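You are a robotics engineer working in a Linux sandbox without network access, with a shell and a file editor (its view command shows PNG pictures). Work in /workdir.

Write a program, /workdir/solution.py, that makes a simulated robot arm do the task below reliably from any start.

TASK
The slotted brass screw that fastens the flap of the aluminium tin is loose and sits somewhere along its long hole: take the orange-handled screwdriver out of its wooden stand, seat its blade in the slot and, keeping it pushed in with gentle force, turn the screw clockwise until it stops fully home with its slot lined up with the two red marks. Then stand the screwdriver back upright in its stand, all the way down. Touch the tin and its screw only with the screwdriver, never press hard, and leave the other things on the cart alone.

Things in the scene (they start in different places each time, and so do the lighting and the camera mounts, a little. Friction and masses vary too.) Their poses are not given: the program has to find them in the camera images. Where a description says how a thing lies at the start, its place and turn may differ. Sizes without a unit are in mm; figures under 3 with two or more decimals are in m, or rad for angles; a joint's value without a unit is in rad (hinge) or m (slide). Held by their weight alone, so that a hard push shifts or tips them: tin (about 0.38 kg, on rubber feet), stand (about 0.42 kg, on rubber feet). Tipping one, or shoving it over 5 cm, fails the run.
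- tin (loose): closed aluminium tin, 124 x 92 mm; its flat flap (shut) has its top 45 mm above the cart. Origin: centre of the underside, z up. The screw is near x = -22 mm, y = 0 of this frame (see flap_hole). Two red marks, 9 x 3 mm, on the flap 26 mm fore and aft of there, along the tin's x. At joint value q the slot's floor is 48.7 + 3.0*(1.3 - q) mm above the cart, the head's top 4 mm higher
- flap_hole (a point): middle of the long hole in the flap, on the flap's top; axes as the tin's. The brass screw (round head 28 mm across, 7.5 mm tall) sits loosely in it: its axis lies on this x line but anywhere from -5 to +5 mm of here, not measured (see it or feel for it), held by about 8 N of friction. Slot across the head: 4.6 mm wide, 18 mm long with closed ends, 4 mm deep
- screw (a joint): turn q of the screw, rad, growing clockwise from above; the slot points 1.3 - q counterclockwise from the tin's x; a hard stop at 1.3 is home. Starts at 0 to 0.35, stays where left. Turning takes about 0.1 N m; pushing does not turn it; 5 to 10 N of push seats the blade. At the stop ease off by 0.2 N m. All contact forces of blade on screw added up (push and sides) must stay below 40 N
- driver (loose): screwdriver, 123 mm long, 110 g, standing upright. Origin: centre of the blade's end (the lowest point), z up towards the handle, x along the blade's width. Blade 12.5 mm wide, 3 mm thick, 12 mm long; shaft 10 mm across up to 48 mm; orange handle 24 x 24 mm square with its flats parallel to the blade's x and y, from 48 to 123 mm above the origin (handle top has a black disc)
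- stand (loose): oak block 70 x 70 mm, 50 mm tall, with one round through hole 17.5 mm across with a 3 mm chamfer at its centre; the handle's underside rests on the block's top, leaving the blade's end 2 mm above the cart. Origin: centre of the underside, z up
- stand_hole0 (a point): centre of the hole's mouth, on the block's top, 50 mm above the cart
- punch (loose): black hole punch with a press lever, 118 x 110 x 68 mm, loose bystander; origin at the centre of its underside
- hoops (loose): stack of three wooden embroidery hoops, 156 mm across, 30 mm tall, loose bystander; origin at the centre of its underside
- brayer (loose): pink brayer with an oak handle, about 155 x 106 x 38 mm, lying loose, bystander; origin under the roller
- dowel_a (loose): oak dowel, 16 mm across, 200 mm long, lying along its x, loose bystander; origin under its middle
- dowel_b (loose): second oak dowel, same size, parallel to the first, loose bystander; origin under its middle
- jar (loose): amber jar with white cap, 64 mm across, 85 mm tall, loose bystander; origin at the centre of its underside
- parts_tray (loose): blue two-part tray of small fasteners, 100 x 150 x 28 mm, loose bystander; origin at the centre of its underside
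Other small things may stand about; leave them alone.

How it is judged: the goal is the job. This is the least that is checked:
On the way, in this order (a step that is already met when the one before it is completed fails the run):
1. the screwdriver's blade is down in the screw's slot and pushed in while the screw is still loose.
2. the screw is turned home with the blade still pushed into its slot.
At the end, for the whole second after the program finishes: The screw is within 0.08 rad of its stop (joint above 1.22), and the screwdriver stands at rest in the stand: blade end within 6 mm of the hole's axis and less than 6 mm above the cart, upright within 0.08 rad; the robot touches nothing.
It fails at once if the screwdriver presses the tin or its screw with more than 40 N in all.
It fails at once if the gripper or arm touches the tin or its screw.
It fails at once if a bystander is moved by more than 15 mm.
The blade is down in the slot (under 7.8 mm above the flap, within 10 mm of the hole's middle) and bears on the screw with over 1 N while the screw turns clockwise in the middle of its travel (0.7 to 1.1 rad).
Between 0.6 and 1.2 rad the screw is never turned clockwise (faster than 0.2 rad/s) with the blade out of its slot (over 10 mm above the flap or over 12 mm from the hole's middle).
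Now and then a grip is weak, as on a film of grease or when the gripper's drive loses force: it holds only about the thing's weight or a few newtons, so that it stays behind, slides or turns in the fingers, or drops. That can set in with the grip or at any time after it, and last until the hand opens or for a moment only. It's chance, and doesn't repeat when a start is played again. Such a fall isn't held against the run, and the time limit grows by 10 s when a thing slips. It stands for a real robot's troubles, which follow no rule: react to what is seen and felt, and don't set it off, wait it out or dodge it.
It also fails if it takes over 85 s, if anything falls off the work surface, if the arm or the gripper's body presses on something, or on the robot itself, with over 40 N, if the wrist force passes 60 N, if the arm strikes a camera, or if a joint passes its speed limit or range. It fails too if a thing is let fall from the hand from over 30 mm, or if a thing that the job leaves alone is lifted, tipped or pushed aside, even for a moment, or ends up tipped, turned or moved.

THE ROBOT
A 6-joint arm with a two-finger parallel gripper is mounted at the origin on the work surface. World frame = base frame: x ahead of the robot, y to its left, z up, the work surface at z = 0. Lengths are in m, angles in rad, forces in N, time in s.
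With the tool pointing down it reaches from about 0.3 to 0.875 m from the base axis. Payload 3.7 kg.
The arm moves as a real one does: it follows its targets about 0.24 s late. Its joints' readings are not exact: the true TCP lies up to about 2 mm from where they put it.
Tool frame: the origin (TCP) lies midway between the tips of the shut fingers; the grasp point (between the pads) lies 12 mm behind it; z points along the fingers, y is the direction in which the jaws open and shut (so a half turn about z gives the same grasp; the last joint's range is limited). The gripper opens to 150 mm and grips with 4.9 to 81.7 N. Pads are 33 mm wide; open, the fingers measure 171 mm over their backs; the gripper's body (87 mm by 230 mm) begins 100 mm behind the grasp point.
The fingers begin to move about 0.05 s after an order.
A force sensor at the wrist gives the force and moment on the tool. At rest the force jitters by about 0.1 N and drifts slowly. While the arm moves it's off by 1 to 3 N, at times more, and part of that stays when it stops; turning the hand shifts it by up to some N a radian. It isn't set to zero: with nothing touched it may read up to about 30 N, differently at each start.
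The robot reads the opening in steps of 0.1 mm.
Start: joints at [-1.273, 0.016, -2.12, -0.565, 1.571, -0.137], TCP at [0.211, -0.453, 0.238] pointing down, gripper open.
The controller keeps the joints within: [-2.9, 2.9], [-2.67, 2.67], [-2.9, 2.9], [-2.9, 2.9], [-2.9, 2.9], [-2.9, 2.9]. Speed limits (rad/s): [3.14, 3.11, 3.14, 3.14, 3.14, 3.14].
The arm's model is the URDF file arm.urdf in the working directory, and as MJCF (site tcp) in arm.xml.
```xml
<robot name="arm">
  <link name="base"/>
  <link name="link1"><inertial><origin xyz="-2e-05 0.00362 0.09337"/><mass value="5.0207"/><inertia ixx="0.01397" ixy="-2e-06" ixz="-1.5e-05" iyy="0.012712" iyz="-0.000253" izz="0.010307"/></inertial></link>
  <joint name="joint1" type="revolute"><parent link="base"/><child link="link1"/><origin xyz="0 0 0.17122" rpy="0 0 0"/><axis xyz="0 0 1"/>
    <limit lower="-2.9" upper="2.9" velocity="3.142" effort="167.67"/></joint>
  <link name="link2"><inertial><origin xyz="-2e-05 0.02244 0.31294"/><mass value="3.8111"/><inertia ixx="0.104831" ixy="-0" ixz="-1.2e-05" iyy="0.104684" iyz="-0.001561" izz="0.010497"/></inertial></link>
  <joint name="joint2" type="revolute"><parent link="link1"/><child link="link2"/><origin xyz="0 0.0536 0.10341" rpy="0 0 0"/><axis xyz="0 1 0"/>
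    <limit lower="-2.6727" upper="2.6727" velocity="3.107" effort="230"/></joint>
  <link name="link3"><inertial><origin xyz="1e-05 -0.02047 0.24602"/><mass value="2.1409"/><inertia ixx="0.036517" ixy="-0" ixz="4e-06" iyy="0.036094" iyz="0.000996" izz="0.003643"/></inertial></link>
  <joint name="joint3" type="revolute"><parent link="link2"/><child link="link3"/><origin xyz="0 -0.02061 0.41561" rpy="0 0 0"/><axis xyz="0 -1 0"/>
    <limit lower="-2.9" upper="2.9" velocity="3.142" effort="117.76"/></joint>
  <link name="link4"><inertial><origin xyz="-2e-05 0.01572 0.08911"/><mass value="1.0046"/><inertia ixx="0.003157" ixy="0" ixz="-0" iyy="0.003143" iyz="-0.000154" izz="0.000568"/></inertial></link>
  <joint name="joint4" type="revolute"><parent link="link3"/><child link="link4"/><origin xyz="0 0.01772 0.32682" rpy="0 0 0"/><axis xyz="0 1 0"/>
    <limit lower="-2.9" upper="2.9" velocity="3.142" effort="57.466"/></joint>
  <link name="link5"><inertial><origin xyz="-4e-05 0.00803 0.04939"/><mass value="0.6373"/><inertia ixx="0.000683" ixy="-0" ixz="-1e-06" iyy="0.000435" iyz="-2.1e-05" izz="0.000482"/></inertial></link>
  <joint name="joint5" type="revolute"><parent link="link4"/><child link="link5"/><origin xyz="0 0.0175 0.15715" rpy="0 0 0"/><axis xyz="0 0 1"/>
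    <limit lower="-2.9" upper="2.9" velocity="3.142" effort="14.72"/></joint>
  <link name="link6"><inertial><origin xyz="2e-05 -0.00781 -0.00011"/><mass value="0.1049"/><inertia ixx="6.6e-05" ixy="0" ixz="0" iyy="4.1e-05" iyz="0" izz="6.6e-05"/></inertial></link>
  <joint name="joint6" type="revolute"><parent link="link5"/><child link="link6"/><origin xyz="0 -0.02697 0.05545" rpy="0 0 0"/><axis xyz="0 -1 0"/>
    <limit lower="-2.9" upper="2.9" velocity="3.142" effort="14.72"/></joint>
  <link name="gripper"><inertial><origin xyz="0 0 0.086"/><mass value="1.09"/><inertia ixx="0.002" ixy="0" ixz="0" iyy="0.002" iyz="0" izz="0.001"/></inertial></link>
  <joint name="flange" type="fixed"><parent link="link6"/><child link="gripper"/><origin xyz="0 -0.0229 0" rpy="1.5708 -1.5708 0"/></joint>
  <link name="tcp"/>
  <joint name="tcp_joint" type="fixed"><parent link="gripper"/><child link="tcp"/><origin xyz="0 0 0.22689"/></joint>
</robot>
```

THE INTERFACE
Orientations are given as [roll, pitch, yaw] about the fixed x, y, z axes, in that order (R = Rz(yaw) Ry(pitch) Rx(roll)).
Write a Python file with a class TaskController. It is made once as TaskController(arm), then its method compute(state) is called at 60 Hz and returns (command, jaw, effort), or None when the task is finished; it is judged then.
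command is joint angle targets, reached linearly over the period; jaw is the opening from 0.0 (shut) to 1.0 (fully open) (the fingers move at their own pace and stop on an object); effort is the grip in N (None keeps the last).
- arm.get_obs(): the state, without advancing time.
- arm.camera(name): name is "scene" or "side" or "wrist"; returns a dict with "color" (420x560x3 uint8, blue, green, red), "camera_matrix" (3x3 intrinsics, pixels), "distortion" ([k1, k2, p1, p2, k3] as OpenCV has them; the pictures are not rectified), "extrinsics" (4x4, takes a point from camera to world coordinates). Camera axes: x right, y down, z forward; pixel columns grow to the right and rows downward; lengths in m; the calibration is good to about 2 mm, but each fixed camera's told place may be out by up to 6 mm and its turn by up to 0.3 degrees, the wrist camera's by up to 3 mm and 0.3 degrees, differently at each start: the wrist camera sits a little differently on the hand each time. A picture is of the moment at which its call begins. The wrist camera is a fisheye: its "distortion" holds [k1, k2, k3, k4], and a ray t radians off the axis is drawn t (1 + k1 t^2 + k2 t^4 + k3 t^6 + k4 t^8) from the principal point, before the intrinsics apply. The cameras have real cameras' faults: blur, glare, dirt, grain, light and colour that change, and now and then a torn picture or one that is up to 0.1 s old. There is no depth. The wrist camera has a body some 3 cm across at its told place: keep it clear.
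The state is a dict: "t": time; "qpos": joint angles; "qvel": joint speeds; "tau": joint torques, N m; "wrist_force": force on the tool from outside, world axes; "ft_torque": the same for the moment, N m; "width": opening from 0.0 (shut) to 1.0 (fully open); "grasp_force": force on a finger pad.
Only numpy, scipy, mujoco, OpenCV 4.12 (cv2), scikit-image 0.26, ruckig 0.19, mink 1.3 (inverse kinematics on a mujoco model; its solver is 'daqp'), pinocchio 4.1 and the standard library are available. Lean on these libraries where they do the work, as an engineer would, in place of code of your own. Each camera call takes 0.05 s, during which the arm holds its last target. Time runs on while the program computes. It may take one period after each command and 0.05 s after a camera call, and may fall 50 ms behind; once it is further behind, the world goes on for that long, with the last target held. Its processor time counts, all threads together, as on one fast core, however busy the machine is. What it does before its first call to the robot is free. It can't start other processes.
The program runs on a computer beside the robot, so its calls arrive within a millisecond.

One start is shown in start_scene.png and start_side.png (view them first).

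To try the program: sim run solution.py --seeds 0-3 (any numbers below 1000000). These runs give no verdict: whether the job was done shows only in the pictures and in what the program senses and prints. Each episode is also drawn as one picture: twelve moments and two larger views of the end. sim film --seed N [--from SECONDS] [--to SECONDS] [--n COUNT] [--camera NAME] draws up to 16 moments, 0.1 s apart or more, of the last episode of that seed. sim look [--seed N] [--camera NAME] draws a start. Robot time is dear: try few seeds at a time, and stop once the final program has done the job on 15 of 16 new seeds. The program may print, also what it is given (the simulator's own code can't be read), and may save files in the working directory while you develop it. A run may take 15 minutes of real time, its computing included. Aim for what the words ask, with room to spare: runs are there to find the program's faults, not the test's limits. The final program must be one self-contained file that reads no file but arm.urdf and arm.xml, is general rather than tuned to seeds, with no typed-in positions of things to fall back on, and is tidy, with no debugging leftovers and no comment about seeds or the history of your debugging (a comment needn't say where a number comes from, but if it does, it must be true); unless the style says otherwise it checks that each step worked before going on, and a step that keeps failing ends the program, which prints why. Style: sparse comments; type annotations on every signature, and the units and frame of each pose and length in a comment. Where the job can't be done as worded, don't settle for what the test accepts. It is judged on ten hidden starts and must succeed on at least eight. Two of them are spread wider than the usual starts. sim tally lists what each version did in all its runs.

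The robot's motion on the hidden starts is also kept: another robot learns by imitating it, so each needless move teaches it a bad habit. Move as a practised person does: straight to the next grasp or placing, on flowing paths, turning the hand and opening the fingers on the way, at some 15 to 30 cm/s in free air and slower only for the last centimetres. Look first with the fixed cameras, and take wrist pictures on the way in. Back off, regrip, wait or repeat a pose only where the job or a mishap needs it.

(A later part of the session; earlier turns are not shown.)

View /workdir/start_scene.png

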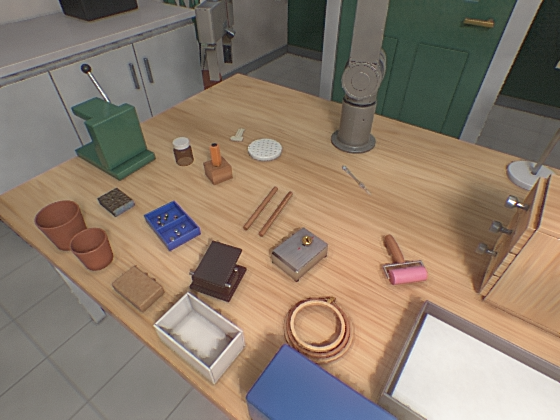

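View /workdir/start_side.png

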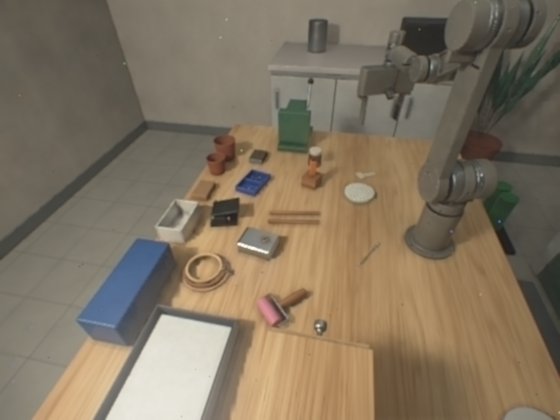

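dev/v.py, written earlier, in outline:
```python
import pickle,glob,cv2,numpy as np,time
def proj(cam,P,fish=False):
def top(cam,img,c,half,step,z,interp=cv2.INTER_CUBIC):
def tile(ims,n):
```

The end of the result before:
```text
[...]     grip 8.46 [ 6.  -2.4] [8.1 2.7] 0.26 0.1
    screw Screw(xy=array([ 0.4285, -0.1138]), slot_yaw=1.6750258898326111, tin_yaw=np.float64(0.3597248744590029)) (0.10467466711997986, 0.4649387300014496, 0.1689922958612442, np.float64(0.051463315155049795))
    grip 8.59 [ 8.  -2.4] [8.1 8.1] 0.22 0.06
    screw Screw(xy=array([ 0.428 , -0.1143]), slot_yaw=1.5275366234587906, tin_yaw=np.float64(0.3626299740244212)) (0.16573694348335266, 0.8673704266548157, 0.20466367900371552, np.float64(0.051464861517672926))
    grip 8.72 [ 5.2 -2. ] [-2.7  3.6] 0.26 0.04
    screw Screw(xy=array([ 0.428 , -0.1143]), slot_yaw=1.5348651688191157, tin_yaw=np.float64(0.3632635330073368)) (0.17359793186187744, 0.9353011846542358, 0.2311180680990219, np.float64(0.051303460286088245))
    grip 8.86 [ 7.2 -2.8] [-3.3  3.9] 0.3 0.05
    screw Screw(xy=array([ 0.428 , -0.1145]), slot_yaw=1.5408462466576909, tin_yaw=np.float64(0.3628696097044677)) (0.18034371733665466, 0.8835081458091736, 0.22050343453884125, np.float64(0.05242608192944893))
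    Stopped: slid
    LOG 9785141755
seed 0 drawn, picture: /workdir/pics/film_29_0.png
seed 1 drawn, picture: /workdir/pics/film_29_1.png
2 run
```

```bash
cd /workdir; cat > dev/pl.py <<'E'
import sys;sys.path.insert(0,'/workdir/dev')
from v import *
F=[]
for a in sys.argv[1:]:
    a=a.split(':');log,pics,keep=pickle.load(open(glob.glob('data/r_*%s.pkl'%a[0])[0],'rb'))
    if len(a)==2: log=[l for l in log if any(k in l['tag'] for k in a[1].split(','))]
    if len(a)==3: log=[l for l in log if float(a[1])<l['t']<float(a[2])]
    G=lambda k:np.array([l[k] for l in log]);t=G('t');P=G('pose');X=G('x');w=G('w')-G('zero')
    h=150 if len(sys.argv)<4 else 90
    F.append(plot(t,[(a[0]+' xyz mm',(P[:,:3]-P[0,:3])*1e3),('cmd-pos mm',(X-P)[:,:3]*1e3),('yaw',np.c_[P[:,3],X[:,3]]),('F',np.c_[-w[:,4]/.295,w[:,3]/.295,w[:,2]]),('Mz',w[:,5]),('grip',np.c_[G('grasp_force'),G('width')*150])],h=h))
cv2.imwrite('pics/b.png',np.vstack(F))
E
python3 dev/pl.py 8462:8:20 1755
```

View /workdir/pics/b.png

View /workdir/pics/film_29_0.png

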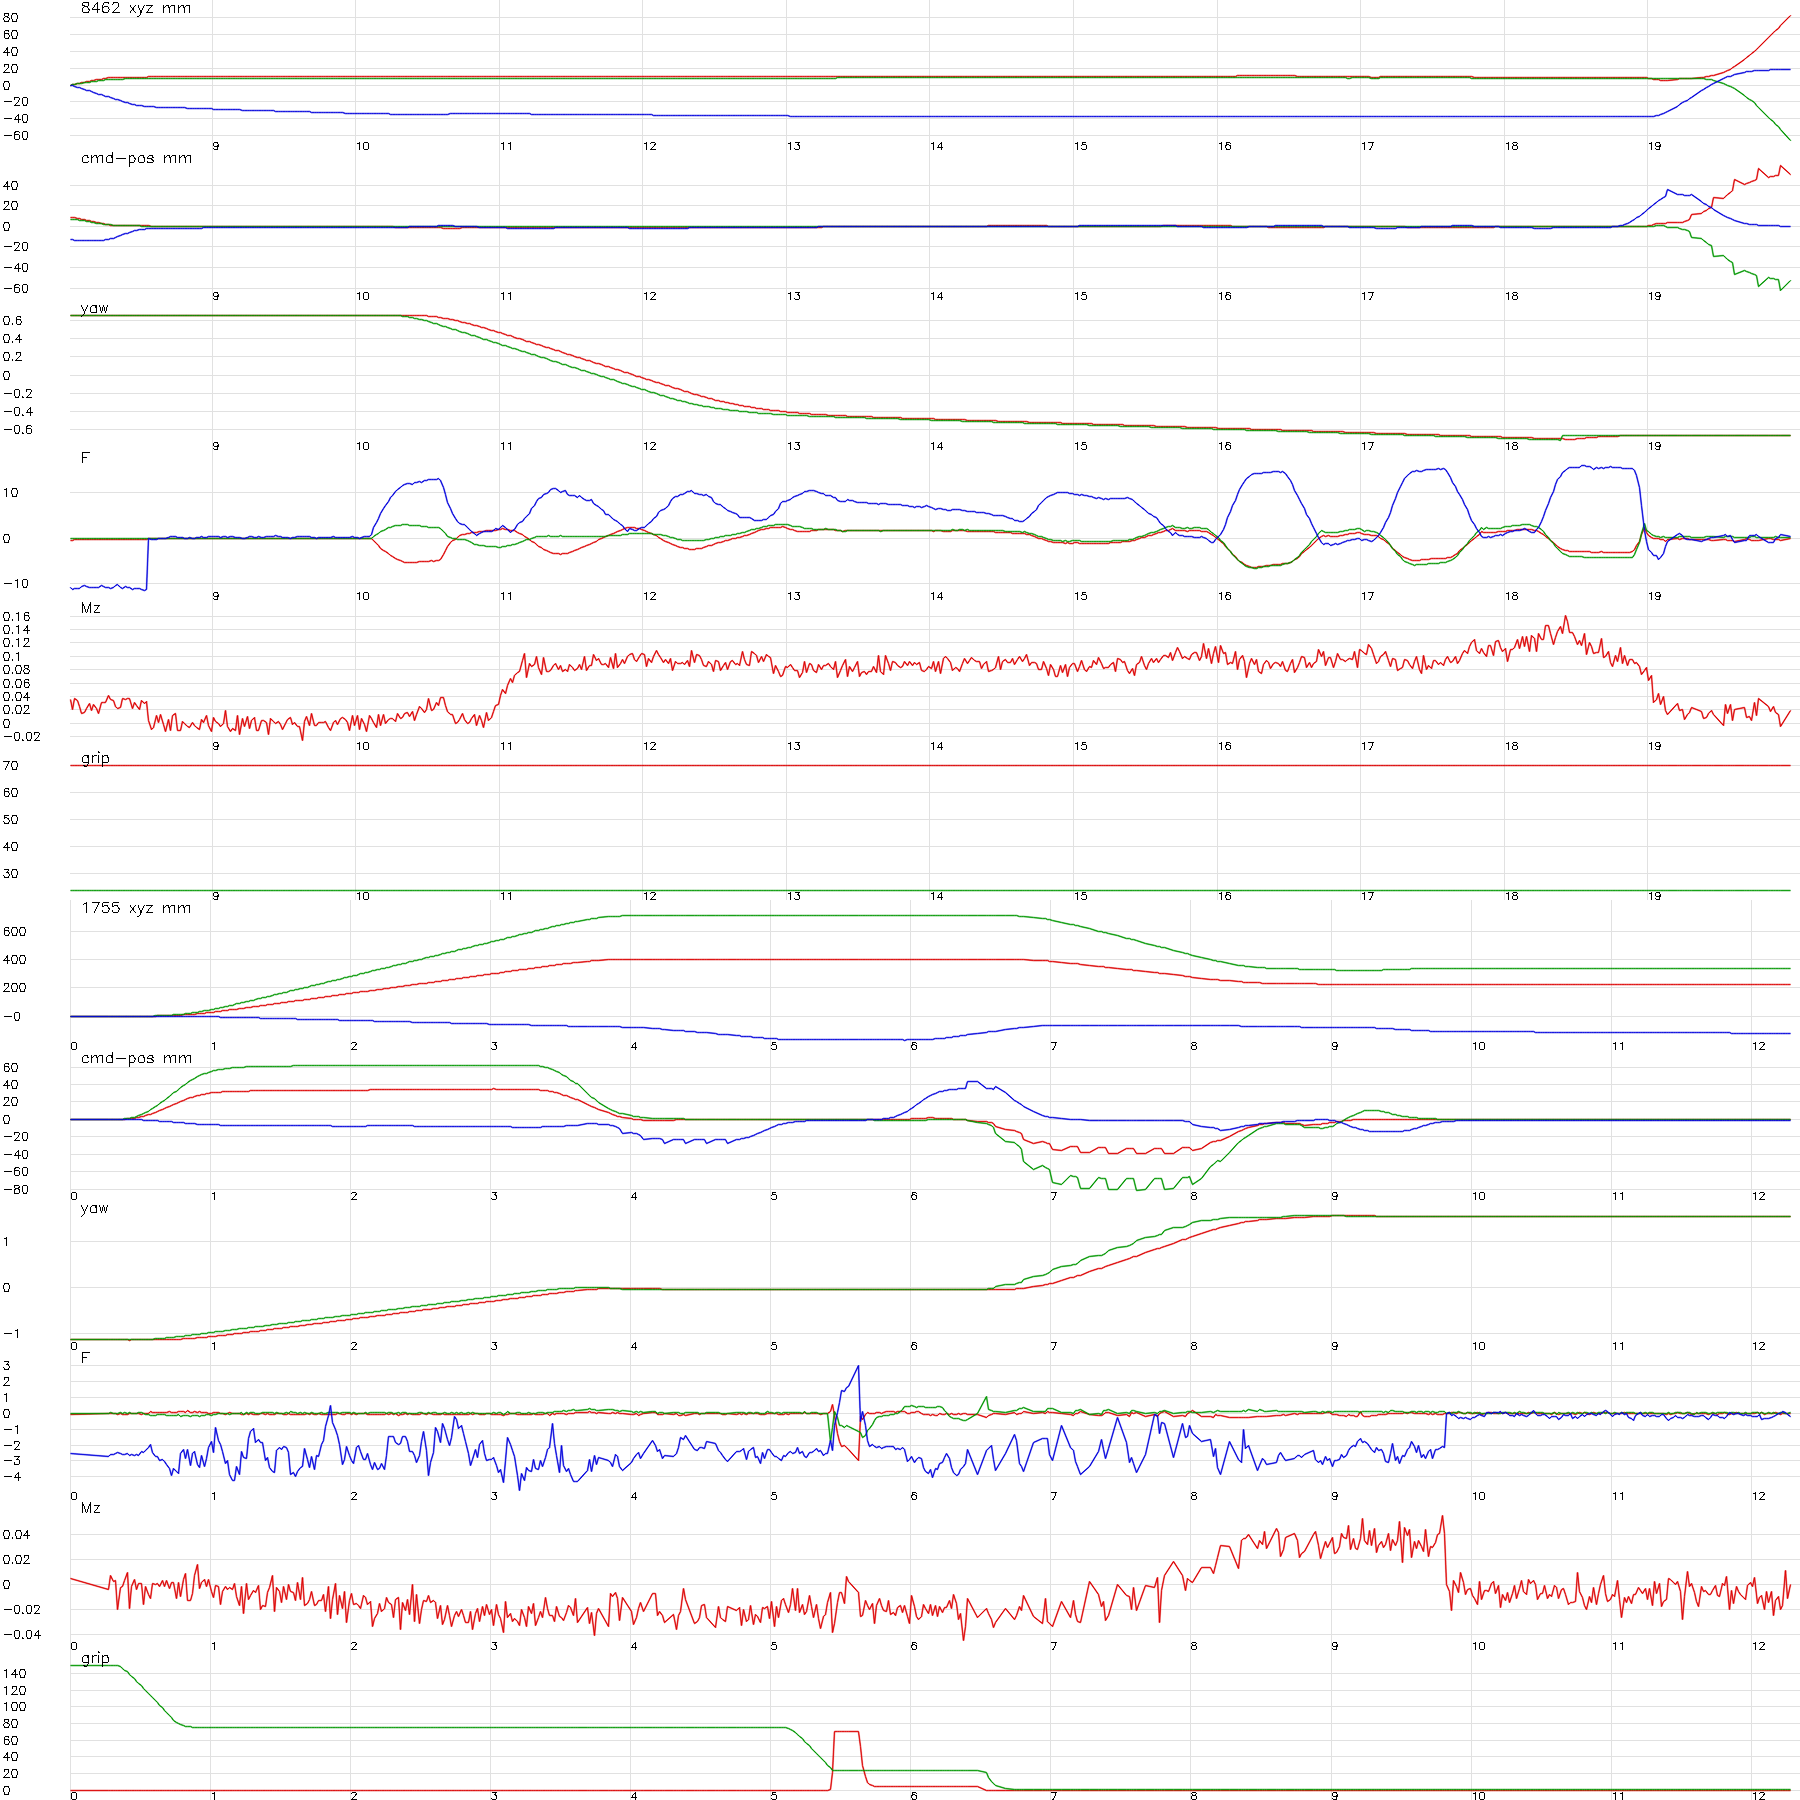

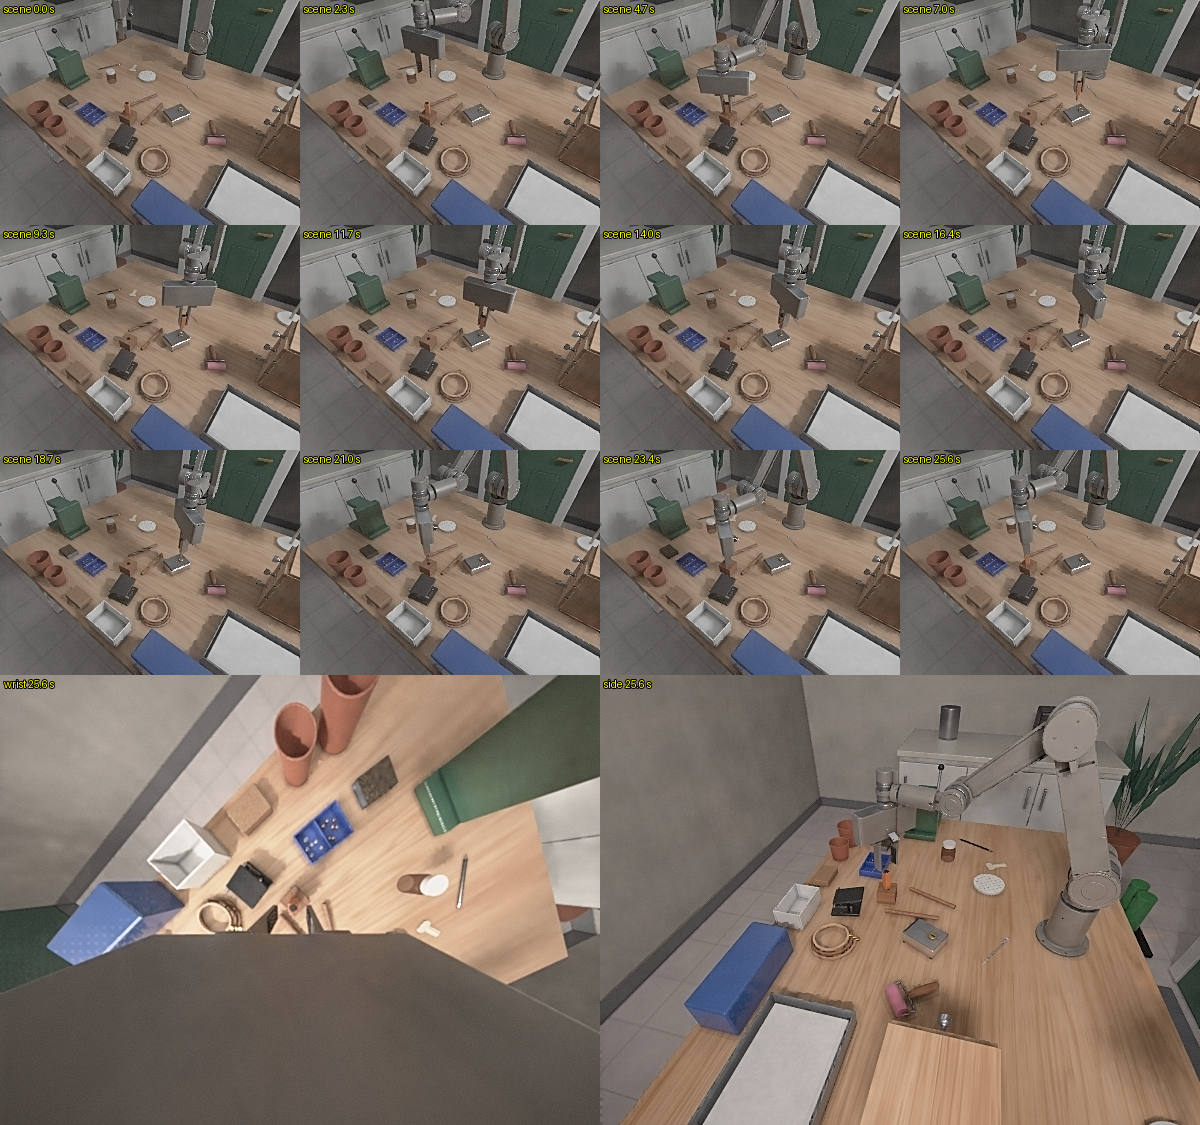

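```bash
cd /workdir; python3 dev/pl.py 8462:9.5:18.7; cat > dev/k.py <<'E'
import sys;sys.path.insert(0,'/workdir/dev')
from v import *
from scipy import signal
np.set_printoptions(precision=2,suppress=True,linewidth=150)
log,pics,keep=pickle.load(open(glob.glob('data/r_*%s.pkl'%sys.argv[1])[0],'rb'))
log=[l for l in log if 9<l['t']<18.7];G=lambda k:np.array([l[k] for l in log]);t=G('t');P=G('pose');X=G('x');w=G('w')-G('zero')
a=np.exp(-1/60/.15);Xd=np.array([np.interp(t-.1,t,X[:,i]) for i in range(3)]).T;Xf=signal.lfilter([1-a],[1,-a],Xd-Xd[0],axis=0)+Xd[0]
F=np.c_[-w[:,4]/.295,w[:,3]/.295,w[:,2]];c,s=np.cos(P[:,3]),np.sin(P[:,3]);F=np.c_[c*F[:,0]-s*F[:,1],s*F[:,0]+c*F[:,1],F[:,2]]
C=np.linalg.lstsq(F[40:],(P[:,:3]-Xf)[40:]*1e3,rcond=None)[0];print(C*1e3,'um/N')
for i in range(55,130,4):print(round(t[i],2),(X[i,:3]-P[60,:3])*1e3,(P[i,:3]-P[60,:3])*1e3,F[i])
E
python3 dev/k.py 8462
```

View /workdir/pics/b.png

```text
[[ 41.34 -10.86 -43.35]
 [111.74 100.69 198.1 ]
 [ 65.36   8.04  56.77]] um/N
9.93 [-0.   -0.01 -0.84] [ 0.   -0.    0.41] [ 0.01 -0.07  0.22]
9.99 [-0.   -0.01 -1.17] [-0.   -0.    0.08] [ 0.03 -0.03  0.25]
10.06 [-0.   -0.01 -1.5 ] [-0.   -0.   -0.25] [-0.03 -0.06  0.36]
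10.12 [-0.   -0.01 -1.81] [ 0.04  0.01 -0.54] [-0.61 -0.07  2.44]
10.19 [-0.06 -0.01 -1.92] [ 0.22  0.05 -0.66] [-3.08 -0.18  6.52]
10.26 [-0.2  -0.01 -1.83] [ 0.35  0.09 -0.76] [-4.74 -0.35  9.54]
10.32 [-0.39 -0.01 -1.61] [ 0.42  0.15 -0.83] [-5.77 -0.71 11.68]
10.39 [-0.59 -0.02 -1.31] [ 0.43  0.17 -0.85] [-5.99 -0.98 11.93]
10.46 [-0.79 -0.04 -1.01] [ 0.39  0.17 -0.86] [-5.7  -0.99 12.31]
10.52 [-0.99 -0.06 -0.68] [ 0.37  0.18 -0.87] [-5.43 -0.98 12.97]
10.59 [-1.19 -0.08 -0.34] [ 0.34  0.19 -0.87] [-5.04 -0.93 12.66]
10.66 [-1.28 -0.09 -0.23] [ 0.4   0.19 -0.69] [-0.92 -0.38  6.69]
10.72 [-1.28 -0.09 -0.43] [ 0.3   0.18 -0.56] [0.68 0.13 3.2 ]
10.79 [-1.26 -0.09 -0.73] [ 0.08  0.13 -0.53] [ 1.34 -0.03  2.05]
10.86 [-1.21 -0.09 -1.11] [-0.04  0.07 -0.5 ] [ 2.02 -0.54  1.  ]
10.92 [-1.14 -0.09 -1.48] [-0.07 -0.01 -0.52] [ 2.29 -0.72  1.44]
10.99 [-1.07 -0.11 -1.83] [-0.09 -0.06 -0.54] [ 2.6  -0.8   2.05]
11.06 [-0.98 -0.12 -2.15] [-0.09 -0.05 -0.53] [ 2.38 -0.62  2.05]
11.12 [-0.92 -0.12 -2.49] [-0.07 -0.03 -0.56] [ 1.69 -0.4   2.96]
```

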